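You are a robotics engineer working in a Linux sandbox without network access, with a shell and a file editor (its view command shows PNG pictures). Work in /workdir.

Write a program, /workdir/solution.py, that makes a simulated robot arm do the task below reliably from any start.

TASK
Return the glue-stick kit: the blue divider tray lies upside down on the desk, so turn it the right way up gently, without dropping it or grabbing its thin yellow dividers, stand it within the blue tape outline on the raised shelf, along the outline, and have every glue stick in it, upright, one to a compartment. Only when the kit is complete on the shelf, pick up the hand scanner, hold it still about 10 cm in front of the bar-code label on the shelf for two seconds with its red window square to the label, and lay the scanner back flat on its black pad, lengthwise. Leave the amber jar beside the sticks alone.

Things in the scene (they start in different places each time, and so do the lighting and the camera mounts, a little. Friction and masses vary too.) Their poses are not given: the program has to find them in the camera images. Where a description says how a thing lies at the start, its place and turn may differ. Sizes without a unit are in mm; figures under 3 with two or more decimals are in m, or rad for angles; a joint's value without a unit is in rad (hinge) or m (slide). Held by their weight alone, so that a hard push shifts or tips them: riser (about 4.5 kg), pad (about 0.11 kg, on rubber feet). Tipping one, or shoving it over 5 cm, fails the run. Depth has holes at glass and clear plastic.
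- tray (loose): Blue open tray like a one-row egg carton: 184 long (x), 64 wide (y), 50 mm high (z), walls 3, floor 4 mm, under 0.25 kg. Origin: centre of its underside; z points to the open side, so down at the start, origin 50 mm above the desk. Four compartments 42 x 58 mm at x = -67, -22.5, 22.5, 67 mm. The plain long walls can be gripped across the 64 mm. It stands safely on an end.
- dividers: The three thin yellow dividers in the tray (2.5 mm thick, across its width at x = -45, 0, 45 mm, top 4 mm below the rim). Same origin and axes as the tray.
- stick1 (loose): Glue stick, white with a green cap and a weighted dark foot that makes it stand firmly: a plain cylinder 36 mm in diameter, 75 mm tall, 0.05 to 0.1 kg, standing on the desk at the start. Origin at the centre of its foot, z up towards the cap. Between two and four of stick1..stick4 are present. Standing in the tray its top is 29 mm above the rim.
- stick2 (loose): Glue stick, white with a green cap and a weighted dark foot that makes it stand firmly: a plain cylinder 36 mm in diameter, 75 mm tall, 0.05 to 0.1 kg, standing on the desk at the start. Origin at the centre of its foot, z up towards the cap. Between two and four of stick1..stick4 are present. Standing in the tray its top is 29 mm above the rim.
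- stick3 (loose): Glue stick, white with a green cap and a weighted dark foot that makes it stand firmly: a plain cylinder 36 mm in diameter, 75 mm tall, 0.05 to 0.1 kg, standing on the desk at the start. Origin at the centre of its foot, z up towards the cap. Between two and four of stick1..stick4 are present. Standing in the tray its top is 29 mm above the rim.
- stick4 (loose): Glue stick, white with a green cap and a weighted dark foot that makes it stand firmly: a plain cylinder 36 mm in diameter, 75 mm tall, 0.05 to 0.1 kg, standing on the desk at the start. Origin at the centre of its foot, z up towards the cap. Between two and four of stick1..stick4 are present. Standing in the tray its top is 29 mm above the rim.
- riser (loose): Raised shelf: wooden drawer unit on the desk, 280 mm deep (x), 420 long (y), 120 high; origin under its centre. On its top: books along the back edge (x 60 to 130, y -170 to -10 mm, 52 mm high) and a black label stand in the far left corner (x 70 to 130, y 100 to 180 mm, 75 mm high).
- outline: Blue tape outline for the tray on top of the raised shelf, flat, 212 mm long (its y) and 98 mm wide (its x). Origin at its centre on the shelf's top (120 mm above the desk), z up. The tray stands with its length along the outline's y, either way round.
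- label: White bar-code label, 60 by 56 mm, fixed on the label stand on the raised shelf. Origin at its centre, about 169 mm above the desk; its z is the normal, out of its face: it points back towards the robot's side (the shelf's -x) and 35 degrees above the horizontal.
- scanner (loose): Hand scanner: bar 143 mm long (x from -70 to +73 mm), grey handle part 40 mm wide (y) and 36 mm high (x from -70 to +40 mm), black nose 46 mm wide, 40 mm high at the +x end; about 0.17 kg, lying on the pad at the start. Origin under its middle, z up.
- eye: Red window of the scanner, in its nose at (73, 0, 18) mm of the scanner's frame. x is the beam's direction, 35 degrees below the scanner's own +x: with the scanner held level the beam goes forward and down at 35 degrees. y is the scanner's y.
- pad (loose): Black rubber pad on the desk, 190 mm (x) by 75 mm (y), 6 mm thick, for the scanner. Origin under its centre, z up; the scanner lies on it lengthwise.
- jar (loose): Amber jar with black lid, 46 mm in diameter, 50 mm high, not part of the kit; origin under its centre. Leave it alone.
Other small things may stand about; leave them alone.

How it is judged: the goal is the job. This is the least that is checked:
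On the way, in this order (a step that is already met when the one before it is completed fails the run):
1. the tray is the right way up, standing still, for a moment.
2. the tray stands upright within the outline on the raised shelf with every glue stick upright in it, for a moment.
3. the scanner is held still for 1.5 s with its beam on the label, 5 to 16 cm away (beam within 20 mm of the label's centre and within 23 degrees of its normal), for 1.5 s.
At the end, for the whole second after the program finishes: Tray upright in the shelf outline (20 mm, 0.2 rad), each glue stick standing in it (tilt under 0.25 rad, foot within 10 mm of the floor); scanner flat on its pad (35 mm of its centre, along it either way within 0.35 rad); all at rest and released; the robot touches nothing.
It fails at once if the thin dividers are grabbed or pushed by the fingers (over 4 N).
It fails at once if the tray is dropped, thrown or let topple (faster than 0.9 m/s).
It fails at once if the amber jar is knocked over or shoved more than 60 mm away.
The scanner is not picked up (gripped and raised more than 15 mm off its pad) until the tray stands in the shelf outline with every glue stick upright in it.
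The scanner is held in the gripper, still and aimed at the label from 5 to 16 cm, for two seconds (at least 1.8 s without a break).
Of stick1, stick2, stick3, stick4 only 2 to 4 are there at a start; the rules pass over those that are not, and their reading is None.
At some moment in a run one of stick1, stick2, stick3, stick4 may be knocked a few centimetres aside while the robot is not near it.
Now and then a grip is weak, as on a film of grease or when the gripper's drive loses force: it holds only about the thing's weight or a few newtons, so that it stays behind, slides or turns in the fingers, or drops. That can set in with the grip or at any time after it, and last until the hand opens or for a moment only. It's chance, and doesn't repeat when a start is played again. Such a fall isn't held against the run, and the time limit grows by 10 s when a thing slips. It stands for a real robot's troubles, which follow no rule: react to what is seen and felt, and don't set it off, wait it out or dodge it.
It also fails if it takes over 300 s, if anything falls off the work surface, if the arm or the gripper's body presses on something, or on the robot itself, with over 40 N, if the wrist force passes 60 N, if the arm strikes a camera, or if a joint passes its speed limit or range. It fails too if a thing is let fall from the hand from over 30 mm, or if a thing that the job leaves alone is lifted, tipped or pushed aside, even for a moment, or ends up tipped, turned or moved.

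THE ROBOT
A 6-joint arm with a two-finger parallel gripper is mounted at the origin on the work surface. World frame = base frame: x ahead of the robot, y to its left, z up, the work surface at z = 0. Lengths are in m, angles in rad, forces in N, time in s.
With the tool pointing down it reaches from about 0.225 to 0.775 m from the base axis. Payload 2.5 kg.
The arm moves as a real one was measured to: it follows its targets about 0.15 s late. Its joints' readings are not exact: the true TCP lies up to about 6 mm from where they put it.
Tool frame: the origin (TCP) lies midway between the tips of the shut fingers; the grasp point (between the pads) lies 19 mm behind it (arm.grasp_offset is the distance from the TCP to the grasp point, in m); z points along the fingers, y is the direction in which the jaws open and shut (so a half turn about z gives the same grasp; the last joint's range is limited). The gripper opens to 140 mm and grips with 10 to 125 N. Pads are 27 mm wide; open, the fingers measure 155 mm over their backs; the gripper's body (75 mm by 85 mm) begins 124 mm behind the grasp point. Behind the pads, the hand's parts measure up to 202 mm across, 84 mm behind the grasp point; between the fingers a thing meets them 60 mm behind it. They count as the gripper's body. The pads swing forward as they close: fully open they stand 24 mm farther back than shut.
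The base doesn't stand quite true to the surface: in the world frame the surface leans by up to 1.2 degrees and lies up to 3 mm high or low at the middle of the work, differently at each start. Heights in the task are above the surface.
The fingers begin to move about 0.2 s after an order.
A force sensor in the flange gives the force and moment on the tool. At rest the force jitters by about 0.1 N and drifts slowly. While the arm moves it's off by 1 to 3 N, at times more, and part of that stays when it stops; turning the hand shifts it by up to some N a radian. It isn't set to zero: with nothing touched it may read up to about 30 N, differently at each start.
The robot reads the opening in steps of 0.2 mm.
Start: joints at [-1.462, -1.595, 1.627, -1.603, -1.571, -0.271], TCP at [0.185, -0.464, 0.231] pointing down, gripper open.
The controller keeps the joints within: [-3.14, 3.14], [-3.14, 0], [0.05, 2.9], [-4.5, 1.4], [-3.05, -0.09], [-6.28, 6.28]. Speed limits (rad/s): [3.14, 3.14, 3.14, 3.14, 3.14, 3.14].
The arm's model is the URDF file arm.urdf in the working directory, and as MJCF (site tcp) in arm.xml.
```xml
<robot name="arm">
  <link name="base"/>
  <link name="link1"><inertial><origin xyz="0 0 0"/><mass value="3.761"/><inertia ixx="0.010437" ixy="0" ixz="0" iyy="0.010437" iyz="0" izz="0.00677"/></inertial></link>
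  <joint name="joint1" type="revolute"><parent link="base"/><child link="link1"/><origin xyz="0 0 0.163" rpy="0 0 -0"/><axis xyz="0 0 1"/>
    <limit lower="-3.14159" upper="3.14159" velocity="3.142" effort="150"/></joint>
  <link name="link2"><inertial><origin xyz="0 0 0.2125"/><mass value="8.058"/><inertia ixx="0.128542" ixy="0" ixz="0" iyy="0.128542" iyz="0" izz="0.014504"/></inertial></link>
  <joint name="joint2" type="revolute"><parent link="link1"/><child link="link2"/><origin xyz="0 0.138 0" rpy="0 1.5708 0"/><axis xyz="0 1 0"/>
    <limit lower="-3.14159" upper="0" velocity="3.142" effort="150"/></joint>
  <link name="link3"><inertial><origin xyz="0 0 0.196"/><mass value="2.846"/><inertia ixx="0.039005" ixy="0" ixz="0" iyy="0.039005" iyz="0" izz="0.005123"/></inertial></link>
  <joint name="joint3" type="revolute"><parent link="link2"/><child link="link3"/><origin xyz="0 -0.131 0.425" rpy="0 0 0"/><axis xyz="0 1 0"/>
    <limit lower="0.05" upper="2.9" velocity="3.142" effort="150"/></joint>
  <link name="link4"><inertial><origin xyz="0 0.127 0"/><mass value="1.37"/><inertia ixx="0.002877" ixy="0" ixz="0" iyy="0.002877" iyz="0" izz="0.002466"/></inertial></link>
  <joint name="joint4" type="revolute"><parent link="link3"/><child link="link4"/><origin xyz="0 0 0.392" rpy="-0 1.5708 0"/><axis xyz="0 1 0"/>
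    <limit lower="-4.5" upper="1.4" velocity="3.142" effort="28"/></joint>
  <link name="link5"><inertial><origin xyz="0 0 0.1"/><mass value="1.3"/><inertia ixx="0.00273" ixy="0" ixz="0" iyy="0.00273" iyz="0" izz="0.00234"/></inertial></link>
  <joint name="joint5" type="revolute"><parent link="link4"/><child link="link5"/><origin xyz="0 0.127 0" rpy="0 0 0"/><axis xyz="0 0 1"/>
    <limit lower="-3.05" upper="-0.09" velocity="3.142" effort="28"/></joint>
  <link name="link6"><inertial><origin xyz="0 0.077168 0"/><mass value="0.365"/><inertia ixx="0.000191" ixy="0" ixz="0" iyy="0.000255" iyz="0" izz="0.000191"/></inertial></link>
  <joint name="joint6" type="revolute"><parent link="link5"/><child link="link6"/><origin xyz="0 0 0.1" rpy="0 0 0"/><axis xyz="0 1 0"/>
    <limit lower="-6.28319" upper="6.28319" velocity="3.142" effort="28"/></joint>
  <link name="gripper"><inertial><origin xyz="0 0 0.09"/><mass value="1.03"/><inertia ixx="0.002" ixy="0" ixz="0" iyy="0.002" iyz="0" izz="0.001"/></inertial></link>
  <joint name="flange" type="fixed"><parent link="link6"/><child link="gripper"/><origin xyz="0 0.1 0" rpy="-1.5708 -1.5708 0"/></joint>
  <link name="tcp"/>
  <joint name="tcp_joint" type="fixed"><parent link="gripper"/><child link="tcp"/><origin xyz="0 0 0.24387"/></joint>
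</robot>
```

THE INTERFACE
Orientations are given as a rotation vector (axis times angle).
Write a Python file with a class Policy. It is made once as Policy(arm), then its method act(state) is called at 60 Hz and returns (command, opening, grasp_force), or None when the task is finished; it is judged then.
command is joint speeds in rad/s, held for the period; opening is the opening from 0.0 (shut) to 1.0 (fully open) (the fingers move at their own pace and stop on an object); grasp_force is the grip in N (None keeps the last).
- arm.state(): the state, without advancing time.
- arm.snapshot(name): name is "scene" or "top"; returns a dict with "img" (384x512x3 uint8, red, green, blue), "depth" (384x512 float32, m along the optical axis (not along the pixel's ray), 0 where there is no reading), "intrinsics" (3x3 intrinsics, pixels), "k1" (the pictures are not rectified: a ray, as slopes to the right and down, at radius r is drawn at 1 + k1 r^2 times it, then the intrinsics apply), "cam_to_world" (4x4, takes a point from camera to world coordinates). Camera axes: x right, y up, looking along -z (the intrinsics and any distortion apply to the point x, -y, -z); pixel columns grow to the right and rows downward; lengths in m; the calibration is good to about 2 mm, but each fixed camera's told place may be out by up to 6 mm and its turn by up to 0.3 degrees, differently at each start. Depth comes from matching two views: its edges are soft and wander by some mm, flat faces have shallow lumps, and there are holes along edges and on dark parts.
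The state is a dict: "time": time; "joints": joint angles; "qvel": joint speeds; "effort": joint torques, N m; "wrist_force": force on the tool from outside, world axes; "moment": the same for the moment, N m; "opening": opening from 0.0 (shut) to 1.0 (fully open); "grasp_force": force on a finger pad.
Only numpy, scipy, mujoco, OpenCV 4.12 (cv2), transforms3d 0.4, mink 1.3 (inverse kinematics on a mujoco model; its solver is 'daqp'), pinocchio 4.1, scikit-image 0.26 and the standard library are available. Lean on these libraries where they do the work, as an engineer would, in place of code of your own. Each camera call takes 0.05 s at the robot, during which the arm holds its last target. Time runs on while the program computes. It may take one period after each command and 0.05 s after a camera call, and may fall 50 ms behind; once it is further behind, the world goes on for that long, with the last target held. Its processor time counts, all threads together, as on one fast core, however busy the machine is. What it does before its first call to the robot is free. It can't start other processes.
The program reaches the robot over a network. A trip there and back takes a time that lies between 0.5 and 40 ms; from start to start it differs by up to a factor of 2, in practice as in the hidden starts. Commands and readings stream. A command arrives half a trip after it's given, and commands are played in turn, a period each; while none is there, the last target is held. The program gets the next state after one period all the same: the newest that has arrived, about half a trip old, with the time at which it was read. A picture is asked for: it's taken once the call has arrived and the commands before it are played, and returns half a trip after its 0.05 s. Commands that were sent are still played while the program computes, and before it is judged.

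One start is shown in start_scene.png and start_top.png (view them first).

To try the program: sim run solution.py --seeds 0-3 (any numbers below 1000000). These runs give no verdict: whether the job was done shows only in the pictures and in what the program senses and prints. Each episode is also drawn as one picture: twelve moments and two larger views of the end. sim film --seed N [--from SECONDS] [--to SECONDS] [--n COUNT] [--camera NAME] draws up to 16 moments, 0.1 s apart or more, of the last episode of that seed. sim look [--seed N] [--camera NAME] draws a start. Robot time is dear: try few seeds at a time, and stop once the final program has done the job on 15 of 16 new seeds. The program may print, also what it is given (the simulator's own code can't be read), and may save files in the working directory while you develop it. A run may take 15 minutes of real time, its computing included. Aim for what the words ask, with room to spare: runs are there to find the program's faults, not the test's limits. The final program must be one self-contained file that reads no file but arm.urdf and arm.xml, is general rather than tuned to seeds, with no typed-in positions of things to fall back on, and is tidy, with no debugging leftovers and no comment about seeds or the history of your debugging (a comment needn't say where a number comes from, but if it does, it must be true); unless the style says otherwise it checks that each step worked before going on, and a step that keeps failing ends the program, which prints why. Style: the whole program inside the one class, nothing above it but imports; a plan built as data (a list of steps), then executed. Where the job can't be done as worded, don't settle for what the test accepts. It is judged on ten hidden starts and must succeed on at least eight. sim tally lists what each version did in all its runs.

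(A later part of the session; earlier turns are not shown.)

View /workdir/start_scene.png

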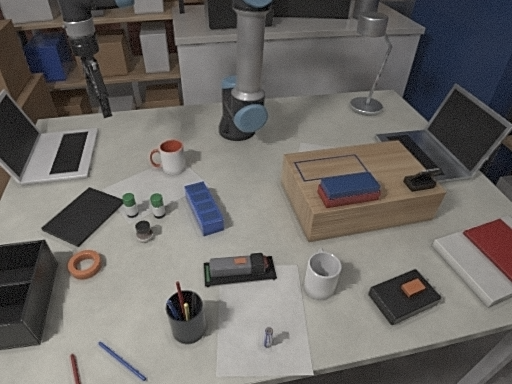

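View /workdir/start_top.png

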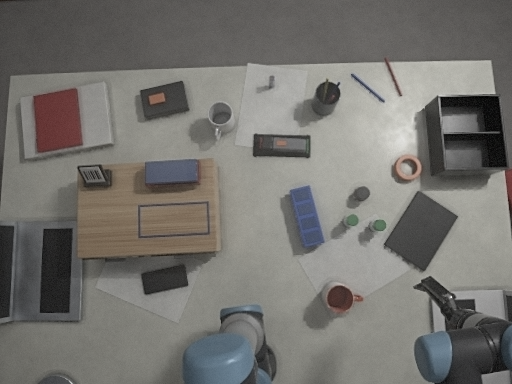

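```bash
cd /workdir; cat > solution.py <<'E'
from collections import deque
from functools import partial
from itertools import product
from types import SimpleNamespace

import cv2
import mink
import mujoco
import numpy as np
from scipy import ndimage, optimize
from scipy.spatial.transform import Rotation


class Policy:
    """Returns the glue-stick kit to the shelf and scans the shelf's label.

    The tray is carried to the clear top of the shelf, turned over there in two quarter
    turns (it stands on an end in between), set into the outline and then filled.

    All poses are in the desk frame: the base frame levelled so that the desk is z = 0.
    A thing's pose is a 4x4 matrix at its centre, x along its length (to a stick's cap, to
    the scanner's nose). A hand pose is (x, y, z, yaw, lean), the lean being about the
    jaws' axis. Actions are generators that yield one joint target per period.
    """

    class Setback(Exception):
        """An attempt went wrong; the scene has to be looked at again."""

    RATE = 60
    SIZE = {"tray": np.array([0.184, 0.064, 0.050]),
            "stick": np.array([0.075, 0.036, 0.036]),
            "scanner": np.array([0.143, 0.042, 0.038]),
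            "shelf": np.array([0.280, 0.420, 0.120]),
            "pad": np.array([0.190, 0.075, 0.006])}
    GRIP_FORCE = {"tray": 45.0, "stick": 25.0, "scanner": 45.0}
    SHELF_TOP = 0.120
    COMPARTMENTS = (-0.067, -0.0225, 0.0225, 0.067)
    DIVIDERS = (-0.045, 0.0, 0.045)
    TRAY_FLOOR = 0.004
    CAP_LENGTH = 0.024
    STICK_HOLD = 0.021                       # length of a standing stick between the pads
    EYE = np.array([0.0715, 0.0, -0.001])    # the window, from the scanner's centre
    BUTTON = np.array([0.017, 0.0, 0.019])
    BEAM_DIP = np.radians(35)
    LABEL_HEIGHT = 0.169
    SCAN_DISTANCE, SCAN_TIME = 0.10, 2.4

    STROKE = 0.140
    PARK = np.array([0.25, -0.05, 0.37])     # hand position that hides nothing from the cameras
    MAX_LEAN = np.radians(62)
    FAST, CARRY, NEAR, CREEP = 0.50, 0.30, 0.05, 0.008    # hand speeds, m/s
    MAP_ORIGIN, MAP_SHAPE, CELL = np.array([0.0, -0.8]), (250, 400), 0.004

    # ------------------------------------------------------------------ plan and execution

    def __init__(self, arm):
        self.arm = arm
        model = mujoco.MjModel.from_xml_path("arm.xml")
        self.kinematics = mink.Configuration(model)
        self.tcp_task = mink.FrameTask("tcp", "site", position_cost=1.0, orientation_cost=0.3)
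        self.joint_limits = [mink.ConfigurationLimit(model)]

        self.state = arm.state()
        self.target = np.array(self.state["joints"])
        self.gap, self.force = self.STROKE, 20.0
        self.held = None
        self.last_move = None
        self.scanned = False

        # Where the joints put a point minus where the cameras see it: a linear function of
        # the place for x and y (with its covariance), and a constant for z.
        self.offset_xy = np.zeros(8)
        self.offset_cov = np.diag(np.tile([0.006, 0.002, 0.002, 0.001], 2) ** 2)
        self.offset_z = None
        self.program = self.run()

    def act(self, state):
        self.state = state
        target = next(self.program, None)
        if target is None:
            return None
        speeds, self.target = (target - self.target) * self.RATE, target
        return speeds, self.gap / self.STROKE, self.force

    def make_plan(self):
        """The steps as (name, action, test that it is done, attempts allowed)."""
        plan = [("feel the shelf's height", self.feel_shelf, lambda: self.offset_z is not None, 2),
                ("carry the tray to the shelf", self.tray_to_shelf, self.tray_is_on_shelf, 5),
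                ("turn the tray upright", lambda: self.turn_over("tray", self.tray),
                 lambda: self.is_upright(self.tray), 7),
                ("stand the tray in the outline", self.tray_to_outline, self.tray_is_in_outline, 4)]
        plan += [(f"put stick {n} in the tray", self.load_stick, partial(self.tray_holds, n), 5)
                 for n in range(1, len(self.sticks) + 1)]
        plan += [("scan the label", self.scan_label, lambda: self.scanned, 6),
                 ("lay the scanner on its pad", self.scanner_to_pad, self.scanner_is_on_pad, 5)]
        return plan

    def run(self):
        """Works on the first step that is not done, and looks again after every attempt."""
        try:
            self.survey()
            plan = self.make_plan()
            attempts = dict.fromkeys((step[0] for step in plan), 0)
            while step := next((step for step in plan if not step[2]()), None):
                name, action, _, allowed = step
                if attempts[name] == allowed:
                    raise self.Setback(f"could not {name} in {allowed} attempts")
                attempts[name] += 1
                self.say(name)
                try:
                    yield from action()
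                except self.Setback as setback:
                    self.say(f"setback: {setback}")
                    yield from self.let_go_safely()
                yield from self.travel(np.r_[self.PARK, self.hand()[3], 0.0], self.FAST)
                yield from self.settle()
                self.observe()
            self.say("the job is done")
        except self.Setback as setback:
            self.say(f"stopping: {setback}")

    def say(self, text):
        print(f"[{self.state['time']:5.1f} s] {text}")

    # ------------------------------------------------------------------ tests of the steps

    @staticmethod
    def is_upright(pose):
        return pose[2, 2] > 0.98

    def tray_is_on_shelf(self):
        return self.level_at(self.tray[:3, 3]) > 0 and abs(self.tray[2, :3]).max() > 0.98

    def tray_is_in_outline(self):
        off = np.linalg.inv(self.outline) @ self.tray
        return abs(off[0, 3]) < 0.009 and abs(off[1, 3]) < 0.010 and abs(off[0, 1]) < 0.07

    def compartment_of(self, stick):
        """Index of the compartment the stick stands in, or None."""
        off = np.linalg.inv(self.tray) @ stick
        foot = off[2, 3] - self.SIZE["stick"][0] / 2 + self.SIZE["tray"][2] / 2
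        if off[2, 0] > 0.98 and abs(off[1, 3]) < 0.015 and foot < self.TRAY_FLOOR + 0.010:
            return next((i for i, x in enumerate(self.COMPARTMENTS)
                         if abs(off[0, 3] - x) < 0.010), None)
        return None

    def tray_holds(self, count):
        return len({self.compartment_of(stick) for stick in self.sticks} - {None}) >= count

    def scanner_is_on_pad(self):
        scanner = self.find_scanner()
        off = np.linalg.inv(self.pad) @ scanner
        return (self.is_upright(scanner) and abs(off[0, 3]) < 0.018 and abs(off[1, 3]) < 0.014
                and abs(off[1, 0]) < 0.17)

    # ------------------------------------------------------------------ the steps' actions

    def feel_shelf(self):
        """Touches the shelf with the shut fingers, to tie the arm's height to the cameras'."""
        self.gap = 0.0
        x, y, _ = self.turning_place("tray")
        yield from self.travel([x, y, self.SHELF_TOP + 0.02, self.hand()[3], 0.0], self.FAST)
        yield from self.settle()
        if (yield from self.lower_to(self.SHELF_TOP - 0.02, self.CREEP)):
            self.offset_z = self.touch_height - self.SHELF_TOP

    def tray_to_shelf(self):
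        goals = self.resting_poses("tray", self.nearest_up(self.tray))
        yield from self.transfer("tray", self.tray, goals)

    def turn_over(self, name, pose):
        """One move towards upright: on to an end, or from the end on to the underside."""
        up = self.nearest_up(pose)
        if name != "stick" and (up[0] or up[2] > 0):
            ups = [(0, 0, 1)]
        else:
            ups = [(1, 0, 0), (-1, 0, 0)] if name == "tray" else [(1, 0, 0)]
        grasp = self.choose_grasp(name, pose, [g for u in ups for g in self.resting_poses(name, u)])
        grasp = grasp or self.choose_grasp(name, pose, self.resting_poses(name, up, square=True))
        yield from self.pick(grasp)
        yield from self.place()

    def tray_to_outline(self):
        """Gives the tray a half turn on the way, which shows where the hand's axis really is."""
        goals = [self.outline @ self.frame([0, 0, self.SIZE["tray"][2] / 2], yaw)
                 for yaw in (-np.pi / 2, np.pi / 2)]
        goal = min(goals, key=lambda g: g[:3, 0] @ self.tray[:3, 0])
        yield from self.transfer("tray", self.tray, [goal])

    def load_stick(self):
        places = [self.compartment_of(stick) for stick in self.sticks]
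        loose = [stick for stick, place in zip(self.sticks, places) if place is None]
        if not loose:
            raise self.Setback("a stick is out of sight")
        x = next(x for i, x in enumerate(self.COMPARTMENTS) if i not in places)
        z = self.TRAY_FLOOR + (self.SIZE["stick"][0] - self.SIZE["tray"][2]) / 2
        goals = [self.tray @ self.frame([x, 0, z], yaw, -np.pi / 2) for yaw in (0, np.pi)]
        grasps = [self.choose_grasp("stick", stick, goals, max_lean=0.1)
                  for stick in loose if stick[2, 0] > 0.98]
        fallen = [stick for stick in loose if stick[2, 0] <= 0.98]
        in_the_way = [s for s in fallen if np.linalg.norm(s[:2, 3] - self.tray[:2, 3]) < 0.12]
        if fallen and (in_the_way or not any(grasps)):
            yield from self.turn_over("stick", (in_the_way or fallen)[0])
            return
        yield from self.pick(min(filter(None, grasps), key=lambda g: g.cost, default=None))
        yield from self.insert()

    def scan_label(self):
        scanner = self.find_scanner()
        if not self.is_upright(scanner):
            yield from self.turn_over("scanner", scanner)
            return
        aim = self.label.copy()
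        beam = aim[:3, :3] @ [np.cos(self.BEAM_DIP), 0, -np.sin(self.BEAM_DIP)]
        aim[:3, 3] -= self.SCAN_DISTANCE * beam + aim[:3, :3] @ self.EYE
        yield from self.pick(self.choose_grasp("scanner", scanner, [aim]))
        for _ in range(3):
            hand = self.hand_for(aim)
            if hand is None:
                break
            yield from self.travel(hand, self.CARRY)
            yield from self.move([hand], self.NEAR)
            yield from self.settle()
            if self.shifted_in_hand():
                continue
            yield from self.wait(self.SCAN_TIME)
            if not self.shifted_in_hand():
                self.scanned = True
                break
        self.held.goal = min(self.pad_poses(), key=lambda g: -g[:3, 0] @ scanner[:3, 0])
        yield from self.place()

    def scanner_to_pad(self):
        scanner = self.find_scanner()
        if self.is_upright(scanner):
            yield from self.transfer("scanner", scanner, self.pad_poses())
        else:
            yield from self.turn_over("scanner", scanner)

    def pad_poses(self):
        z = (self.SIZE["pad"][2] + self.SIZE["scanner"][2]) / 2
        return [self.pad @ self.frame([0, 0, z], yaw) for yaw in (0, np.pi)]

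    def turning_place(self, name):
        """A clear spot on the shelf: mid-shelf for the tray, beside the outline for the rest."""
        return self.apply(self.shelf, [-0.045, 0.02 if name == "tray" else 0.115, 0.0])

    def resting_poses(self, name, up, square=False):
        """Poses on the turning place with the thing's axis `up` vertical, square to the shelf."""
        up = np.array(up, float)
        level = np.array([0.0, 1.0, 0.0]) if up[0] else np.cross([1.0, 0.0, 0.0], up)
        attitude = np.eye(4)
        attitude[:3, :3] = [level, np.cross(up, level), up]
        centre = self.turning_place(name) + [0, 0, abs(up) @ self.SIZE[name] / 2]
        turns = range(4) if up[0] and not square else (0, 2)
        return [self.frame(centre, self.yaw_of(self.shelf) + k * np.pi / 2) @ attitude
                for k in turns]

    # ------------------------------------------------------------------ picking and placing

    def grips(self, name):
        """Ways to hold a thing: (the hand's pose in the thing's frame, width, cost)."""
        length, *section = self.SIZE[name]
        for roll, eighth in product(range(4) if name != "stick" else (0, 2), range(8)):
            width, height = section[roll % 2], section[1 - roll % 2]
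            angle = eighth * np.pi / 4
            along, across = np.cos(angle), abs(np.sin(angle))
            if across < 0.1:
                spots, depth = [along * (length / 2 - self.STICK_HOLD)], 0.0
            else:
                depth = (height / 2 - 0.008 - 0.0135 * abs(along)) / across
                spots = [np.sign(along) * max(length / 2 - 0.045, 0.0)]
                if across > 0.9:
                    spots = [0.0, -0.03, 0.03] if name == "tray" else [0.0]
            for x in spots:
                grip = (self.frame([0, 0, 0], roll=roll * np.pi / 2)
                        @ self.frame([x, 0, 0], 0, np.pi / 2 - angle, np.pi)
                        @ self.frame([0, 0, depth + self.pad_retreat(width)]))
                yield grip, width, 15 * abs(x) * (across > 0.9) + 2 * (name == "tray") * (roll % 2)

    def choose_grasp(self, name, pose, goals, max_lean=MAX_LEAN):
        """The best grasp that is clear and within reach both here and at one of the goals."""
        terrain = self.make_terrain(without=(name, pose))
        poses = [pose]
        if name == "stick" and pose[2, 0] > 0.98:
            poses = [pose @ self.frame([0, 0, 0], roll=a) for a in np.arange(0, np.pi, np.pi / 12)]
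        yaw_now, options = self.hand()[3], []
        for start, (grip, width, grip_cost) in product(poses, self.grips(name)):
            pick = self.hand_pose(start @ grip, yaw_now, max_lean)
            if pick is None:
                continue
            places = [(g, self.hand_pose(g @ grip, pick[3], max_lean)) for g in goals]
            places = [(g, place) for g, place in places if place is not None]
            for play in (0.017, 0.010) if places else ():
                gap = width + 2 * play
                room = self.clearance(terrain, pick, width, gap)
                for goal, place in places if room >= 0.004 else ():
                    if abs(place[4]) > 0.2 and self.clearance(terrain, place, width, gap) < 0.004:
                        continue
                    cost = (grip_cost - 150 * room - 120 * play + pick[4] ** 2 + place[4] ** 2
                            + 0.1 * (abs(pick[3] - yaw_now) + abs(place[3] - pick[3]))
                            + self.hand_frame(place)[:3, 2] @ self.shelf[:3, 1])
                    if name == "stick":
                        row = self.offset_row(pick[:3], self.hand_frame(pick)[:2, 0])
                        cost += 500 * np.sqrt(row @ self.offset_cov @ row)
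                    options.append(SimpleNamespace(
                        name=name, pose=start, goal=goal, grip=grip, width=width, gap=gap,
                        pick=pick, place=place, cost=cost, room=room, terrain=terrain))
        options.sort(key=lambda option: option.cost)
        return next((o for o in options if self.reachable(o.pick) and self.reachable(o.place)), None)

    def transfer(self, name, pose, goals):
        yield from self.pick(self.choose_grasp(name, pose, goals))
        yield from self.place()

    def pick(self, grasp):
        if grasp is None:
            raise self.Setback("no clear grasp")
        self.gap = grasp.gap
        yield from self.travel(self.backed_off(grasp.pick), self.FAST)
        yield from self.move([self.backed_off(grasp.pick)], self.CARRY)
        yield from self.settle()
        if self.sticks_moved():
            raise self.Setback("a stick has moved")
        if (yield from self.move([grasp.pick], self.NEAR, guard=8.0)):
            yield from self.move([self.backed_off(grasp.pick)], self.NEAR)
            raise self.Setback(f"the fingers met something on the way to the {grasp.name}")
        self.force = self.GRIP_FORCE[grasp.name]
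        yield from self.ramp_fingers(grasp.width - 0.014)
        yield from self.wait(0.25)
        self.held = grasp
        if abs(self.finger_gap() - grasp.width) > 0.007:
            yield from self.release()
            raise self.Setback(f"the fingers did not close on the {grasp.name}")
        grasp.width = self.finger_gap()
        grasp.taken_at = self.tcp()
        self.terrain = grasp.terrain

    def place(self):
        """Sets the held thing down on its goal, or as it hangs if it has turned in the hand."""
        held = self.held
        for attempt in range(4):
            if attempt > 1 or self.hand_for(held.goal) is None:
                now = self.hand_frame(self.hand()) @ np.linalg.inv(held.grip)
                held.goal = min(self.resting_poses(held.name, self.nearest_up(now)),
                                key=lambda goal: -np.trace(goal[:3, :3].T @ now[:3, :3]))
            hand = self.hand_for(held.goal)
            if hand is None:
                break
            yield from self.travel(hand, self.CARRY)
            yield from self.settle()
            if self.shifted_in_hand():
                continue
            if (yield from self.lower_to(hand[2] + 0.010, self.NEAR)):
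                continue
            if not (yield from self.lower_to(hand[2] - 0.012, self.CREEP)):
                break
            yield from self.release()
            return
        raise self.Setback(f"the {held.name} could not be set down as planned")

    def insert(self):
        """Lowers the held stick into its compartment, feeling to either side if it catches."""
        hand = self.held.place
        rim = hand[2] + self.SIZE["tray"][2] - self.TRAY_FLOOR
        yield from self.travel(hand + [0, 0, rim - hand[2], 0, 0], self.CARRY)
        for shift in (0.0, 0.0035, -0.0035, 0.007, -0.007, 0.0105, -0.0105):
            above = self.hand()
            above[:2] = hand[:2] + shift * self.tray[:2, 0]
            yield from self.move([above], self.NEAR)
            yield from self.settle()
            self.check_hold()
            for z, speed in ((rim + 0.006, self.NEAR), (rim - 0.009, self.CREEP),
                             (hand[2] + 0.007, self.NEAR), (hand[2] - 0.007, self.CREEP)):
                if z < self.hand()[2] and (yield from self.lower_to(z, speed)):
                    break
            if self.hand()[2] < rim - 0.018:
                self.say(f"  in: {1000 * (self.hand()[2] - hand[2]):.1f}")
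                yield from self.release()
                return
            self.say(f"  caught {1000 * (self.hand()[2] - rim):.1f}")
            yield from self.move([self.hand() + [0, 0, 0.007, 0, 0]], self.NEAR)
        self.held.goal = self.resting_poses("stick", (1, 0, 0))[0]
        yield from self.place()
        raise self.Setback("the stick would not go into its compartment")

    def release(self):
        held, self.held = self.held, None
        held.left_at = self.tcp()
        pose = self.hand_frame(self.hand()) @ np.linalg.inv(held.grip)
        self.last_move = held if hasattr(held, "taken_at") else None
        self.expected[held.name] = pose
        yield from self.ramp_fingers(held.width + 0.022)
        yield from self.move([self.backed_off(self.hand())], 2 * self.NEAR)
        self.raise_terrain(held.name, pose)

    def let_go_safely(self):
        """After a setback: lowers whatever is still in the hand until it touches, and opens."""
        if self.held:
            if self.finger_gap() > self.held.width - 0.006:
                yield from self.lower_to(0.01, 2 * self.CREEP)
            self.held.taken_at = None
            yield from self.release()
            self.last_move = None

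    def check_hold(self):
        if self.held and self.finger_gap() < self.held.width - 0.006:
            raise self.Setback(f"the {self.held.name} slipped from the fingers")

    def shifted_in_hand(self):
        """Looks whether the held thing has slid or turned, and if so corrects the grip's pose."""
        self.check_hold()
        held = self.held
        if held.name == "stick":
            return False
        hand = self.hand_frame(self.hand())
        believed = hand @ np.linalg.inv(held.grip)
        points = self.points_in_hand(self.look(top=2, scene=2), hand)
        if len(points) < 40:
            raise self.Setback(f"the {held.name} is not to be seen in the hand")

        def slipped(p):
            return hand @ self.frame([p[0], p[3], p[1]], 0, p[2]) @ np.linalg.inv(held.grip)

        fits = [self.fit_box(held.name, points, slipped, [0, 0, turn, 0])
                for turn in (0.0, -0.7, 0.7, -1.4, 1.4)]
        slip, _ = min(fits, key=lambda fit: fit[1] * (1 + 0.1 * abs(fit[0][2])))
        seen = slipped([*slip[:3], 0.0])
        self.say(f"  in hand {len(points)} {np.round(slip * [1000, 1000, 57.3, 1000], 1)} {np.round(1000*(seen-believed)[:3,3],1)}")
        if abs(slip[2]) < 0.09 and np.linalg.norm((seen - believed)[:3, 3]) < 0.010:
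            return False
        self.say(f"the {held.name} has shifted in the hand")
        held.grip, held.taken_at = np.linalg.inv(seen) @ hand, None
        return True

    def hand_for(self, goal):
        """The hand pose that brings the held thing to the goal, or None if there is none."""
        hand = self.hand_pose(goal @ self.held.grip, self.hand()[3])
        return hand if hand is not None and self.reachable(hand) else None

    def learn_offset(self):
        """Compares where the last thing was seen, before and after its move, with the joints.

        It ends midway between the jaws, and across them it keeps its place in the hand.
        """
        move, self.last_move = self.last_move, None
        if (move is None or move.taken_at is None or move.name == "scanner"
                or max(abs(move.pick[4]), abs(move.place[4])) > 0.1):
            return
        things = [self.tray] if move.name == "tray" else self.sticks
        before, taken, left = move.pose[:3, 3], move.taken_at, move.left_at
        after = min((pose[:3, 3] for pose in things), default=before,
                    key=lambda p: np.linalg.norm(p - left[:3, 3]))

        def in_hand(seen, tcp, axis):
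            direction = tcp[:2, axis]
            return self.offset_row(tcp[:3, 3], direction), (tcp[:2, 3] - seen[:2]) @ direction

        (row1, miss1), (row0, miss0) = in_hand(after, left, 0), in_hand(before, taken, 0)
        for row, miss in (in_hand(after, left, 1), (row1 - row0, miss1 - miss0)):
            variance = row @ self.offset_cov @ row + 0.0007 ** 2
            surprise = miss - row @ self.offset_xy
            self.say(f"  learn {surprise * 1000:.1f} +- {1000 * variance ** .5:.1f}")
            if surprise ** 2 < 12 * variance:
                gain = self.offset_cov @ row / variance
                self.offset_xy = self.offset_xy + gain * surprise
                self.offset_cov = self.offset_cov - np.outer(gain, row @ self.offset_cov)

    # ------------------------------------------------------------------ motion

    def travel(self, goal, speed):
        """Moves to the goal, or to just above it, as low as the things on the way allow."""
        start = self.hand()
        length = np.linalg.norm((goal - start) * [1, 1, 1, 0.1, 0.15])
        path = np.linspace(start, goal, int(length / 0.012) + 2)
        body = np.vstack([self.hand_points(self.gap), self.hand_points(self.finger_gap())])
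        if self.held:
            load = self.apply(np.linalg.inv(self.held.grip), self.edge_points(self.held.name))
            body = np.vstack([body, load])
        for pose in path:
            points = self.apply(self.hand_frame(pose), body)
            pose[2] += max(0.0, (self.terrain[-1][self.cells(points)] - points[:, 2]).max() + 0.02)
        z = ndimage.grey_dilation(path[:, 2], structure=-0.02 * abs(np.arange(-9.0, 10.0)),
                                  mode="nearest")
        path[:, 2] = np.minimum(np.maximum.accumulate(z), np.maximum.accumulate(z[::-1])[::-1])
        yield from self.move(path[:1], speed / 2)
        if self.held:
            yield from self.settle()
            self.check_hold()
        yield from self.move(path[1:], speed)

    def lower_to(self, z, speed):
        """Goes straight down to the height z; returns whether something was touched first."""
        goal = self.hand()
        goal[2] = z
        return (yield from self.move([goal], speed, guard=3.5 if speed < self.NEAR else 6.0))

    def move(self, waypoints, speed, guard=None):
        """Follows straight lines. With a guard (N), stops at a touch and returns True."""
        poses = [self.hand()]
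        for waypoint in waypoints:
            steps = int(np.linalg.norm((waypoint - poses[-1]) * [1, 1, 1, 0.1, 0.1]) / 0.015) + 1
            poses += list(np.linspace(poses[-1], waypoint, steps + 1)[1:])
        joints = [self.target]
        for pose in poses[1:]:
            joints.append(self.solve(pose, joints[-1]))
            if joints[-1] is None:
                raise self.Setback("the way leads out of the arm's reach")
        step, joint_step = abs(np.diff(poses, axis=0)), abs(np.diff(joints, axis=0))
        if joint_step.max() < 2e-4:
            return False
        times = np.r_[0, np.cumsum(np.max([np.linalg.norm(step[:, :3], axis=1) / speed,
                                           step[:, 3] / (4.5 * speed), step[:, 4] / (2.5 * speed),
                                           joint_step.max(axis=1) / 2.0], axis=0))]
        blend = np.hanning(int(7 + 45 * speed))
        ticks = np.arange(-len(blend), times[-1] * self.RATE + len(blend)) / self.RATE
        targets = np.transpose([np.convolve(np.interp(ticks, times, q), blend / blend.sum(), "valid")
                                for q in np.transpose(joints)])
        if guard is None:
            yield from targets
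            return False

        backwards = (poses[0] - poses[-1])[:3] / np.linalg.norm((poses[0] - poses[-1])[:3])
        pushes = deque([self.state["wrist_force"] @ backwards] * 30, maxlen=30)
        for target in [*targets, *[targets[-1]] * 10]:
            yield target
            pushes.append(self.state["wrist_force"] @ backwards)
            if pushes[-1] - np.median(pushes) > guard:
                touch = self.hand(self.state["joints"])
                self.touch_height = touch[2]
                touch[:3] += 0.0004 * backwards
                yield from np.linspace(self.target, self.solve(touch, self.target), 3)[1:]
                yield from self.settle()
                return True
        return False

    def settle(self):
        for _ in range(self.RATE // 2):
            if abs(self.state["joints"] - self.target).max() < 5e-4:
                return
            yield self.target

    def wait(self, seconds):
        for _ in range(round(seconds * self.RATE)):
            yield self.target

    def ramp_fingers(self, gap):
        """Opens or shuts the fingers slowly, and waits for them to follow."""
        start = self.finger_gap()
        for self.gap in np.linspace(start, gap, int(abs(gap - start) / 0.07 * self.RATE) + 2):
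            yield self.target
        yield from self.wait(0.3)

    def finger_gap(self):
        return self.state["opening"] * self.STROKE

    # ------------------------------------------------------------------ kinematics

    def offset_row(self, point, direction):
        return np.kron(direction, np.r_[1.0, (point - [0.45, 0.0, 0.1]) / 0.3])

    def offset_at(self, point):
        return np.r_[self.offset_row(point, np.eye(2)) @ self.offset_xy, self.offset_z or 0.0]

    def tcp(self, joints=None):
        """The TCP's frame as the joints give it, in the desk frame."""
        self.kinematics.update(self.target if joints is None else joints)
        tcp = self.kinematics.get_transform_frame_to_world("tcp", "site").as_matrix()
        return np.linalg.inv(self.desk) @ tcp

    def hand(self, joints=None):
        """The hand's pose as the cameras would see it."""
        tcp = self.tcp(joints)
        tcp[:3, 3] -= self.offset_at(tcp[:3, 3] - self.offset_at(tcp[:3, 3]))
        yaw = np.arctan2(tcp[0, 1], -tcp[1, 1])
        yaw += 2 * np.pi * round((self.target[0] - self.target[5] - yaw) / (2 * np.pi))
        return np.r_[tcp[:3, 3], yaw, np.arctan2(-tcp[2, 0], -tcp[2, 2])]

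    def hand_pose(self, frame, near_yaw, max_lean=MAX_LEAN):
        """A TCP frame as a hand pose; None unless the jaws are level and the lean is allowed."""
        lean = np.arctan2(-frame[2, 0], -frame[2, 2])
        if abs(frame[2, 1]) > 0.35 or abs(lean) > max_lean:
            return None
        yaws = np.arctan2(frame[0, 1], -frame[1, 1]) + 2 * np.pi * np.array([-1, 0, 1])
        yaw = min(yaws[abs(yaws) < 4.2], key=lambda y: abs(y - near_yaw) + 0.2 * abs(y))
        return np.r_[frame[:3, 3], yaw, lean]

    def hand_frame(self, hand):
        return self.frame(hand[:3], hand[3], hand[4], np.pi)

    def backed_off(self, hand, distance=0.06):
        return hand - np.r_[distance * self.hand_frame(hand)[:3, 2], 0, 0]

    def solve(self, hand, seed):
        """Joint angles for a hand pose, or None."""
        tcp = self.hand_frame(hand)
        tcp[:3, 3] += self.offset_at(tcp[:3, 3])
        self.tcp_task.set_target(mink.SE3.from_matrix(self.desk @ tcp))
        self.kinematics.update(seed)
        for _ in range(30):
            if abs(self.tcp_task.compute_error(self.kinematics)).max() < 3e-5:
                return self.kinematics.q
            step = mink.solve_ik(self.kinematics, [self.tcp_task], 1.0, "daqp", 1e-6,
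                                 limits=self.joint_limits)
            self.kinematics.integrate_inplace(step, min(1.0, 0.4 / (abs(step).max() + 1e-9)))
        return None

    def reachable(self, hand):
        """Whether the arm gets there with its wrist well away from its base and its limits."""
        wrist = self.backed_off(hand, 0.344)
        bearing = np.arctan2(wrist[1], wrist[0]) - 0.3
        joints = self.solve(hand, np.array([bearing, -1.5, 1.7, -1.8, -1.57, bearing - hand[3]]))
        return (joints is not None and np.hypot(*wrist[:2]) > 0.22
                and joints[2] > 0.3 and -2.85 < joints[4] < -0.3)

    # ------------------------------------------------------------------ shapes and clearance

    @staticmethod
    def frame(position, yaw=0.0, pitch=0.0, roll=0.0):
        frame = np.eye(4)
        frame[:3, :3] = Rotation.from_euler("ZYX", [yaw, pitch, roll]).as_matrix()
        frame[:3, 3] = position
        return frame

    @staticmethod
    def apply(frame, points):
        return np.asarray(points) @ frame[:3, :3].T + frame[:3, 3]

    @staticmethod
    def yaw_of(frame):
        return np.arctan2(frame[1, 0], frame[0, 0])

    @staticmethod
    def nearest_up(pose):
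        """The thing's own axis that points most nearly upwards."""
        axis = abs(pose[2, :3]).argmax()
        return np.eye(3)[axis] * np.sign(pose[2, axis])

    @staticmethod
    def corners(size):
        return np.array(list(product((-0.5, 0.5), repeat=3))) * size

    def edge_points(self, name):
        """Points along the four long edges of a thing's box."""
        corners = self.corners(self.SIZE[name])
        return np.linspace(corners[:4], corners[4:], 13).reshape(-1, 3)

    @staticmethod
    def pad_retreat(gap):
        """How far behind the TCP the fingertips stand; they swing on 0.1 m links."""
        return 0.1 * (np.cos(0.049) - np.sqrt(1 - (gap / 0.2 - 0.049) ** 2))

    def hand_points(self, gap):
        """Points on the outside of the hand and the wrist, in the tool frame."""
        y, z = gap / 2, self.pad_retreat(gap)
        outline = np.array([[0.0135, y, z], [0.0135, y + 0.008, z], [0.0135, y + 0.009, z + 0.03],
                            [0.0135, y + 0.016, z + 0.035], [0.0135, y + 0.016, z + 0.06],
                            [0.019, y + 0.031, z + 0.075], [0.019, max(y + 0.02, 0.055), 0.135],
                            [0.038, 0.065, 0.165], [0.04, 0.045, 0.25], [0.06, 0.06, 0.35]])
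        side = np.linspace(outline[:-1], outline[1:], 3, endpoint=False).reshape(-1, 3)
        return np.vstack([side * [sx, sy, -1] for sx in (-1, 0, 1) for sy in (-1, 1)])

    def cells(self, points):
        index = ((points[:, :2] - self.MAP_ORIGIN) / self.CELL).astype(int)
        return tuple(np.clip(index, 0, np.subtract(self.MAP_SHAPE, 1)).T)

    def level_at(self, points):
        """Height of the surface, desk or shelf, under the points."""
        local = (points[..., :2] - self.shelf[:2, 3]) @ self.shelf[:2, :2]
        return self.SHELF_TOP * ((abs(local[..., 0]) < self.SIZE["shelf"][0] / 2)
                                 & (abs(local[..., 1]) < self.SIZE["shelf"][1] / 2))

    def make_terrain(self, without=None):
        """Height maps of the scene; in the n-th, everything is widened by n cells."""
        view = self.views["top"]
        keep = view.relief > 0.010
        if without:
            name, pose = without
            keep &= ~self.covered(view, self.apply(pose, self.corners(self.SIZE[name])), 3)
        heights = self.bare_heights.copy()
        np.maximum.at(heights, self.cells(view.xyz[keep]), view.xyz[keep][:, 2])
        return np.array([cv2.dilate(heights, cv2.getStructuringElement(
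            cv2.MORPH_ELLIPSE, (2 * n + 1, 2 * n + 1))) for n in range(7)])

    def raise_terrain(self, name, pose):
        """Enters a thing that has just been set down in the widest height map."""
        points = self.apply(pose, self.edge_points(name))
        heights = np.zeros(self.MAP_SHAPE, np.float32)
        np.maximum.at(heights, self.cells(points), points[:, 2])
        self.terrain[-1] = np.maximum(self.terrain[-1], cv2.dilate(heights, np.ones((15, 15))))

    def clearance(self, terrain, hand, width, gap):
        """Sideways room for the hand as it comes in open and then closes; negative if none."""
        points = np.vstack([self.hand_points(gap) - [0, 0, back] for back in (0.0, 0.03, 0.06)]
                           + [self.hand_points(width)])
        points = self.apply(self.hand_frame(hand), points)
        i, j = self.cells(points)
        return self.CELL * ((points[:, 2] > terrain[:, i, j] + 0.003).all(axis=1).sum() - 1)

    # ------------------------------------------------------------------ cameras

    def level_cameras(self):
        """Fits the desk in each camera, and sets up the desk frame and the cameras in it."""
        self.cameras, normals, heights = {}, [], []
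        middle = np.array([0.5, 0.0, 0.0])
        for name in ("top", "scene"):
            shot = self.arm.snapshot(name)
            pixels = np.mgrid[:512, :384].T.reshape(-1, 1, 2).astype(np.float32)
            slopes = cv2.undistortPoints(pixels, shot["intrinsics"], np.array([shot["k1"], 0, 0, 0]))
            camera = self.cameras[name] = SimpleNamespace(
                intrinsics=shot["intrinsics"], k1=shot["k1"],
                rays=cv2.convertPointsToHomogeneous(slopes).reshape(384, 512, 3),
                pose=shot["cam_to_world"] @ np.diag([1.0, -1.0, -1.0, 1.0]))
            points = self.apply(camera.pose, camera.rays * shot["depth"][..., None]) - middle
            points = points[(abs(points) < [0.35, 0.55, 0.03]).all(axis=-1)]
            design, inliers = np.c_[points[:, :2], np.ones(len(points))], slice(None)
            for band in (0.012, 0.007, 0.005, 0.005, 0.005):
                plane = np.linalg.lstsq(design[inliers], points[inliers, 2], rcond=None)[0]
                inliers = abs(design @ plane - points[:, 2]) < band
            normals.append(np.r_[-plane[:2], 1.0] / np.linalg.norm(np.r_[plane[:2], 1.0]))
            heights.append(plane[2])
        self.desk = np.eye(4)
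        self.desk[:3, :3] = Rotation.align_vectors(np.mean(normals, axis=0), [0, 0, 1])[0].as_matrix()
        self.desk[:3, 3] = middle + [0, 0, np.mean(heights)] - self.desk[:3, :3] @ middle
        for camera, normal, height in zip(self.cameras.values(), normals, heights):
            told = camera.pose.copy()
            camera.pose = np.linalg.inv(self.desk) @ told
            camera.pose[:3, :3] = Rotation.align_vectors([0, 0, 1], normal)[0].as_matrix() @ told[:3, :3]
            camera.pose[2, 3] = (told[:3, 3] - middle - [0, 0, height]) @ normal

    def look(self, **frames):
        """For each camera named, the mean of some frames: colours (the desk is 1) and points."""
        views = {}
        for name, count in frames.items():
            camera = self.cameras[name]
            shots = [self.arm.snapshot(name) for _ in range(count)]
            readings = sum((shot["depth"] > 0).astype(np.float32) for shot in shots)
            depth = cv2.medianBlur(sum(shot["depth"] for shot in shots) / np.maximum(readings, 1), 3)
            xyz = cv2.transform(camera.rays * depth[..., None], camera.pose[:3])
            valid = (depth > 0) & (abs(xyz[..., 0] - 0.53) < 0.42) & (abs(xyz[..., 1]) < 0.78)
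            rgb = sum(shot["img"].astype(np.float32) for shot in shots)
            rgb /= np.median(rgb[valid & (abs(xyz[..., 2]) < 0.004)][::20], axis=0)
            r, g, b = cv2.split(rgb)
            views[name] = SimpleNamespace(camera=camera, xyz=xyz, valid=valid, r=r, g=g, b=b,
                                          grey=(r + g + b) / 3, blue=b - (r + g) / 2,
                                          green=g - (r + b) / 2)
        return views

    def project(self, view, points):
        camera = view.camera
        local = (points - camera.pose[:3, 3]) @ camera.pose[:3, :3]
        slopes = local[..., :2] / local[..., 2:]
        slopes *= 1 + camera.k1 * (slopes ** 2).sum(axis=-1, keepdims=True)
        return slopes * np.diag(camera.intrinsics)[:2] + camera.intrinsics[:2, 2]

    @staticmethod
    def at_height(view, pixels, z):
        """Where the rays of the pixels (a mask or an index) reach the height z."""
        pose = view.camera.pose
        rays = view.camera.rays[pixels] @ pose[:3, :3].T
        return pose[:3, 3] + rays * (z - pose[2, 3]) / rays[..., 2:]

    @staticmethod
    def sample(image, pixels):
        return ndimage.map_coordinates(image, np.moveaxis(pixels, -1, 0)[::-1], order=1, mode="nearest")

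    def covered(self, view, points, margin):
        """Mask of the pixels that the points' hull covers, widened by a margin."""
        mask = np.zeros(view.valid.shape, np.uint8)
        cv2.fillConvexPoly(mask, cv2.convexHull(self.project(view, points).round().astype(np.int32)), 1)
        return self.widen(mask, margin)

    @staticmethod
    def widen(mask, margin):
        return cv2.dilate(mask.astype(np.uint8), np.ones((2 * margin + 1,) * 2, np.uint8)) > 0

    def largest_patch(self, mask, what):
        labels, count = ndimage.label(self.widen(mask, 1))
        if not count:
            raise self.Setback(f"the {what} is not to be seen")
        return mask & (labels == np.bincount(labels[mask]).argmax())

    @staticmethod
    def blue_mask(view):
        return view.valid & (view.b > 1.4 * view.g) & (view.blue > 0.12)

    @staticmethod
    def green_mask(view):
        return view.valid & (view.g > 1.17 * np.maximum(view.r, view.b)) & (view.green > 0.07)

    # ------------------------------------------------------------------ fitting

    def rectangle(self, points, z):
        """Frame at height z of the smallest rectangle round the points, x along its length."""
        centre, (a, b), angle = cv2.minAreaRect(points[:, :2].astype(np.float32))
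        return self.frame([*centre, z], np.radians(angle) + (np.pi / 2 if b > a else 0.0))

    def fit_edges(self, view, pose, parts, reach=0.004, turn=0.03):
        """Slides and turns a pose on its level until its outlines lie on the picture's edges.

        Each part is (corner points, an image that is higher inside their hull than outside).
        """
        probes = []
        for corners, image in parts:
            corners = self.apply(pose, corners)
            pixels = self.project(view, corners)
            hull = cv2.convexHull(pixels.astype(np.float32), returnPoints=False)[:, 0]
            points, outward = [], []
            for a, b in zip(hull, np.roll(hull, -1)):
                du, dv = pixels[b] - pixels[a]
                length = np.hypot(du, dv)
                count = max(1, round(length))
                shares = (np.arange(count)[:, None] + 0.5) / count
                points.append(corners[a] + shares * (corners[b] - corners[a]))
                outward += [[dv / length, -du / length]] * count
            probes.append((np.vstack(points) - pose[:3, 3], np.array(outward), image))

        def misfit(moves):
            x, y, angle = np.atleast_2d(moves).T[..., None]
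            total = 0.0
            for points, outward, image in probes:
                flat = (points[:, 0] + 1j * points[:, 1]) * np.exp(1j * angle * bool(turn)) + x + 1j * y
                moved = np.stack(np.broadcast_arrays(flat.real, flat.imag, points[:, 2]), axis=-1)
                pixels = self.project(view, moved + pose[:3, 3])
                total += (self.sample(image, pixels + outward) - self.sample(image, pixels - outward)).sum(axis=1)
            return total

        shifts = np.arange(-reach, reach + 1e-6, 0.002)
        grid = np.array(list(product(shifts, shifts, np.arange(-turn, turn + 1e-6, 0.015))))
        best = grid[misfit(grid).argmin()]
        simplex = best + np.vstack([np.zeros(3), np.diag([0.001, 0.001, 0.007])])
        x, y, angle = optimize.minimize(lambda move: misfit(move)[0], best, method="Nelder-Mead", options={
            "initial_simplex": simplex, "xatol": 1e-4, "fatol": 1.0, "maxfev": 80}).x
        fitted = self.frame([0, 0, 0], angle * bool(turn)) @ pose
        fitted[:3, 3] = pose[:3, 3] + [x, y, 0]
        return fitted

    def fit_box(self, name, points, pose_for, guess):
        """Fits a thing's box round points on its surface; returns the parameters and the misfit."""
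        points = points[::len(points) // 500 + 1]
        inside_weight = 0.15 if name == "tray" else 1.0

        def distances(parameters):
            pose = pose_for(parameters)
            beyond = abs((points - pose[:3, 3]) @ pose[:3, :3]) - self.SIZE[name] / 2
            return (np.linalg.norm(np.maximum(beyond, 0), axis=1)
                    + inside_weight * np.minimum(beyond.max(axis=1), 0))

        fit = optimize.least_squares(distances, guess, loss="cauchy", f_scale=0.004,
                                     x_scale="jac", ftol=1e-3, max_nfev=25)
        return fit.x, fit.cost / len(points)

    def fit_resting(self, name, points, seeds):
        """The pose that fits the points best, made exactly level if it is nearly so."""
        def moved(seed, p):
            return self.frame(seed[:3, 3] + p[:3], *p[3:]) @ self.frame(-seed[:3, 3]) @ seed

        level = [(seed, *self.fit_box(name, points, lambda p: moved(seed, np.r_[p[:2], 0, p[2], 0, 0]),
                                      np.zeros(3))) for seed in seeds]
        seed, p, level_misfit = min(level, key=lambda fit: fit[2])
        pose = moved(seed, np.r_[p[:2], 0, p[2], 0, 0])
        p, free_misfit = self.fit_box(name, points, partial(moved, pose), np.zeros(6))
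        self.say(f"  rest {name} {level_misfit*1e6:.2f} {free_misfit*1e6:.2f} {np.round(p*[1e3,1e3,1e3,57,57,57],1)}")
        if np.hypot(p[4], p[5]) > 0.15 and free_misfit < 0.5 * level_misfit:
            return moved(pose, p)
        return pose

    # ------------------------------------------------------------------ finding things

    def survey(self):
        """Finds what stays put (shelf, outline, label, pad) and then the loose things."""
        self.level_cameras()
        views = self.look(top=3, scene=3)
        self.find_shelf(views["top"])
        outlines = [self.find_outline(view) for view in views.values()]
        shared = (outlines[0][:3, 3] + outlines[1][:3, 3]) / 2
        for camera, outline in zip(self.cameras.values(), outlines):
            camera.pose[:3, 3] += shared - outline[:3, 3]
        self.shelf[:3, 3] += shared - outlines[0][:3, 3]
        self.outline = outlines[0]
        self.outline[:3, 3] = shared

        centres = (np.indices(self.MAP_SHAPE).transpose(1, 2, 0) + 0.5) * self.CELL + self.MAP_ORIGIN
        self.bare_heights = self.level_at(centres).astype(np.float32)
        for view in views.values():
            on_shelf = (self.level_at(view.xyz) > 0) & (view.xyz[..., 2] > self.SHELF_TOP - 0.02)
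            view.camera.other_blue = self.widen(self.blue_mask(view) & on_shelf, 2)
        self.expected = {}
        self.observe()
        self.find_label(self.views["top"])
        self.find_pad(self.views["top"])
        if not self.sticks:
            raise self.Setback("no glue stick is to be seen")

    def observe(self):
        """A look with the arm out of the way: the terrain, the tray and the sticks."""
        self.views = self.look(top=3, scene=2)
        hand = self.hand()
        for view in self.views.values():
            z = view.xyz[..., 2]
            arm = (z > 0.33) | ((z > hand[2] - 0.02) & (np.hypot(view.xyz[..., 0] - hand[0],
                                                                view.xyz[..., 1] - hand[1]) < 0.13))
            view.valid &= ~self.widen(arm & view.valid, 3)
            view.relief = np.where(view.valid, z - self.level_at(view.xyz), 0.0)
        self.terrain = self.make_terrain()
        self.tray = self.find_tray()
        self.sticks = self.find_sticks()
        self.learn_offset()

    def find_shelf(self, view):
        wood = view.valid & (abs(view.xyz[..., 2] - self.SHELF_TOP) < 0.012) & (view.r > 1.25 * view.b)
        points = self.at_height(view, self.largest_patch(wood, "shelf"), self.SHELF_TOP)
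        shelf = self.rectangle(points, self.SHELF_TOP)
        shelf = shelf @ self.frame([0, 0, 0], -np.pi / 2 * np.sign(shelf[1, 0]))
        block = self.corners(self.SIZE["shelf"]) - [0, 0, self.SHELF_TOP / 2]
        self.shelf = self.fit_edges(view, shelf, [(block, view.r - view.b)], turn=0.015)

    def find_outline(self, view):
        tape = ((abs(view.xyz[..., 2] - self.SHELF_TOP) < 0.008) & (self.level_at(view.xyz) > 0)
                & (view.b > view.r))
        points = self.at_height(view, self.largest_patch(tape, "outline"), self.SHELF_TOP)
        outline = self.frame(self.rectangle(points, self.SHELF_TOP)[:3, 3], self.yaw_of(self.shelf))
        return self.fit_edges(view, outline, [(self.corners([0.100, 0.214, 0]), view.blue),
                                              (self.corners([0.084, 0.198, 0]), -view.blue)], reach=0.008)

    def find_label(self, view):
        """The label's centre, with the shelf's axes; the search starts at its stand."""
        guess = self.shelf @ self.frame([0.10, 0.14, self.LABEL_HEIGHT - self.SHELF_TOP])
        face = self.apply(self.frame([0, 0, 0], 0, self.BEAM_DIP), self.corners([0, 0.060, 0.056]))
        self.label = self.fit_edges(view, guess, [(face, view.grey)], reach=0.016, turn=0)

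    def find_pad(self, view):
        scanner = self.find_scanner()
        guess = self.frame([*scanner[:2, 3], self.SIZE["pad"][2] / 2], self.yaw_of(scanner))
        self.pad = self.fit_edges(view, guess, [(self.corners(self.SIZE["pad"]), -view.grey)],
                                  reach=0.016, turn=0.15)

    def tray_mask(self, view):
        return self.blue_mask(view) & ~view.camera.other_blue

    def find_tray(self):
        top = self.views["top"]
        seen = top.xyz[self.largest_patch(self.tray_mask(top) & (top.relief > 0.015), "tray")]
        centre = np.median(seen, axis=0)
        points = np.vstack([view.xyz[self.tray_mask(view) & (view.relief > 0.010)]
                            for view in self.views.values()])
        points = points[np.linalg.norm(points[:, :2] - centre[:2], axis=1) < 0.16]
        level, size = self.level_at(centre), self.SIZE["tray"]
        height = np.percentile(seen[:, 2], 85) - level
        outline = self.rectangle(seen, level)
        if height > 0.13:
            seeds = [self.frame([*centre[:2], level + size[0] / 2], yaw, -np.pi / 2)
                     for yaw in np.arange(4) * np.pi / 4]
        elif height > 0.058:
            seeds = [outline @ self.frame([0, 0, size[1] / 2], roll=np.pi / 2)]
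        else:
            seeds = [outline @ self.frame([0, 0, size[2] / 2])]
        tray = self.fit_resting("tray", points, seeds)
        if abs(tray[2, :3]).max() > 0.999:
            tray = self.fit_edges(top, tray, [(self.corners(size), top.blue)], reach=0.006, turn=0.06)
        return self.open_side(tray)

    def open_side(self, tray):
        """Turns the pose so that its z points to the side on which the dividers show."""
        other = tray @ self.frame([0, 0, 0], roll=np.pi)
        if "tray" in self.expected:
            return max((tray, other), key=lambda p: p[:3, 2] @ self.expected["tray"][:3, 2])
        return min((tray, other), key=lambda p: p[2, 2])

    def find_sticks(self):
        view = self.views["top"]
        length, diameter, _ = self.SIZE["stick"]
        mask = self.green_mask(view) & (view.relief > 0.018)
        thickness = cv2.distanceTransform(mask.astype(np.uint8), cv2.DIST_L2, 5)
        thickness = cv2.GaussianBlur(thickness, (3, 3), 0)
        angles = np.linspace(0, 2 * np.pi, 32, endpoint=False)
        cap = np.array([[x, diameter / 2 * np.cos(a), diameter / 2 * np.sin(a)]
                        for x in (length / 2 - self.CAP_LENGTH, length / 2) for a in angles])
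        sticks = []
        while thickness.max() > 2.0:
            row, column = np.unravel_index(thickness.argmax(), thickness.shape)
            cv2.circle(thickness, (int(column), int(row)), 9, 0, -1)
            top = np.median(view.xyz[row - 1:row + 2, column - 1:column + 2, 2])
            centre = self.at_height(view, (row, column), top - 0.005)
            level = self.level_at(centre)

            # A lying stick shows its white body beside the cap, at the cap's height.
            outward = np.c_[np.cos(angles), np.sin(angles), 0 * angles]
            pixels = self.project(view, centre + outward[:, None] * np.linspace(0.02, 0.045, 6)[:, None])
            body = ((abs(self.sample(view.xyz[..., 2], pixels) - top) < 0.012)
                    & (self.sample(np.minimum(view.r, view.b), pixels) > 0.7)).mean(axis=1)
            if top - level < 0.058 or body.max() > 0.8:
                away = (body ** 4 + 1e-9) @ outward
                axis = np.arctan2(-away[1], -away[0])
                z = level + diameter / 2 if top - level < 0.045 else top - diameter / 2
                sticks.append(self.frame([*centre[:2], z], axis)
                              @ self.frame([(self.CAP_LENGTH - length) / 2, 0, 0]))
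            else:
                z = level + length / 2 if top - level < length + 0.013 else top - length / 2
                stick = self.frame([*centre[:2], z], 0, -np.pi / 2)
                sticks.append(self.fit_edges(view, stick, [(cap, view.green)], reach=0.006, turn=0))
        return sticks

    def sticks_moved(self):
        """Whether a green cap shows where there was none at the last look."""
        for name, view in self.look(top=1, scene=1).items():
            before = self.views[name]
            known = self.widen(before.green > 0.06, 2)
            fresh = self.green_mask(view) & before.valid & ~known & (view.xyz[..., 2] > 0.02)
            if ndimage.binary_opening(fresh, np.ones((2, 2))).sum() > 12:
                return True
        return False

    def find_scanner(self):
        """Looks for a bar of the scanner's size with a red window at one end."""
        view, size = self.views["top"], self.SIZE["scanner"]
        bar = np.zeros(self.MAP_SHAPE, np.float32)
        bar[self.cells(view.xyz[(abs(view.relief - 0.04) < 0.015) & ~self.blue_mask(view)])] = 1
        bar = cv2.morphologyEx(bar, cv2.MORPH_CLOSE, np.ones((2, 2)), anchor=(0, 0))
        grid = (np.indices((49, 49)).transpose(1, 2, 0) - 24) * self.CELL
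        matches = []
        for yaw in np.arange(0, np.pi, np.pi / 18):
            beyond = (abs(grid @ self.frame([0, 0, 0], yaw)[:2, :2]) - size[:2] / 2).max(axis=-1)
            inner, ring = beyond < -0.003, abs(beyond - 0.014) < 0.007
            score = cv2.filter2D(bar, -1, inner / inner.sum() - ring / ring.sum())
            matches.append((score.max(), np.unravel_index(score.argmax(), score.shape), yaw))
        score, cell, yaw = max(matches)
        centre = (np.array(cell) + 0.5) * self.CELL + self.MAP_ORIGIN
        seed = self.frame([*centre, self.level_at(centre) + size[2] / 2 + 0.003], yaw)
        if score < 0.6:
            if "scanner" not in self.expected or abs(self.expected["scanner"][2, 0]) < 0.9:
                raise self.Setback("the scanner is not to be seen")
            seed = self.expected["scanner"]
        points = np.vstack([v.xyz[v.relief > 0.02] for v in self.views.values()])
        points = points[(abs(self.apply(np.linalg.inv(seed), points)) < size / 2 + 0.015).all(axis=1)]
        if len(points) < 40:
            raise self.Setback("the scanner is not to be seen")
        pose = self.fit_resting("scanner", points, [seed])
        turned = [pose @ self.frame([0, 0, 0], end * np.pi, 0, roll * np.pi / 2)
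                  for end in range(2) for roll in range(4)]
        self.say(f"  scanner {score:.2f} {np.round([self.scanner_marks(t) for t in turned],2)}")
        return max(turned, key=self.scanner_marks)

    def scanner_marks(self, pose):
        """How well the red window and the orange button show where this pose would put them."""
        total = 0.0
        for view, (mark, normal) in product(self.views.values(), ((self.EYE, 0), (self.BUTTON, 2))):
            point = self.apply(pose, mark)
            sight = view.camera.pose[:3, 3] - point
            if pose[:3, normal] @ sight / np.linalg.norm(sight) > (-0.3 if normal == 0 else 0.2):
                pixels = self.project(view, point) + np.mgrid[-2:3, -2:3].reshape(2, -1).T
                total += self.sample(view.r - view.g, pixels).max() - 0.08
        return total

    def points_in_hand(self, views, hand):
        """The seen points that can belong to the held tray or scanner."""
        found = []
        for view in views.values():
            points = view.xyz[self.tray_mask(view) if self.held.name == "tray" else view.valid]
            points = points[np.linalg.norm(points - hand[:3, 3], axis=1) < self.SIZE[self.held.name][0] + 0.02]
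            x, y, z = self.apply(np.linalg.inv(hand), points).T
            keep = ((abs(y) < self.held.width / 2 + 0.008)
                    & (points[:, 2] > self.terrain[2][self.cells(points)] + 0.010))
            if self.held.name == "scanner":
                keep &= (z > -0.07) & ((abs(x) > 0.024) | (z > 0.01))
            found.append(points[keep])
        return np.vstack(found)
E
cat > dev/off.py <<'E'
exec(open('dev/u.py').read())
import sys,time;sys.path.insert(0,'.')
from solution import Policy
class Arm:
    def __init__(s,d): s.d=d;s.i=0
    def state(s): return s.d['st']
    def snapshot(s,n): s.i+=1;return s.d[n][s.i%len(s.d[n])]
def draw(p,name='top',sc=3,box=(110,290,70,410)):
    v=p.views[name];im=np.clip(np.dstack([v.b,v.g,v.r])*160,0,255).astype('u1');im=cv2.resize(im,None,fx=sc,fy=sc,interpolation=cv2.INTER_CUBIC)
    def hull(T,size,col):
        px=(p.project(v,p.apply(T,p.corners(size)))+.5)*sc-.5
        cv2.polylines(im,[cv2.convexHull((px*16).astype('i4'))],True,col,1,cv2.LINE_AA,4)
    hull(p.tray,p.SIZE['tray'],(0,255,255));hull(p.outline,[.098,.212,0],(0,0,255));hull(p.shelf,[.28,.42,0],(0,255,0));hull(p.pad,p.SIZE['pad'],(0,255,255))
    hull(p.label@p.frame([0,0,0],0,.61),[0,.06,.056],(0,0,255))
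    try:
        s=p.find_scanner();hull(s,p.SIZE['scanner'],(255,0,255));hull(s@p.frame(p.EYE),[.003]*3,(0,255,0));hull(s@p.frame(p.BUTTON),[.003]*3,(255,0,0))
    except p.Setback as e: print(e)
    for s in p.sticks: hull(s@p.frame([.0375,0,0]),[0,.036,.036],(0,0,255));hull(s,[.075,.002,.002],(255,0,255))
    return im[box[0]*sc:box[1]*sc,box[2]*sc:box[3]*sc]
if __name__=='__main__':
  ims=[]
  for d in D:
    p=Policy(Arm(d));t=time.process_time();p.survey();t1=time.process_time()
    S=np.linalg.inv(p.shelf);o=S@p.outline
    g=p.choose_grasp('tray',p.tray,p.resting_poses('tray',p.nearest_up(p.tray)));t2=time.process_time()
    print('t %.2f %.2f'%(t1-t,t2-t1),len(p.sticks),'outline',o[:2,3],round(p.yaw_of(o),3),'label',(S@p.label)[:2,3],'grasp',g and (g.room,g.gap,g.grip[0,3]),'pad',(np.linalg.inv(p.pad)@p.find_scanner())[:2,[3,0]].T.ravel())
    ims.append(draw(p))
  cv2.imwrite('dev/a.png',np.vstack([np.hstack(ims[i:i+2]) for i in(0,2,4)]))
  cv2.imwrite('dev/b.png',np.vstack([np.hstack(ims[i:i+2]) for i in(6,8,10)]))
E
OMP_NUM_THREADS=1 python3 dev/off.py
```

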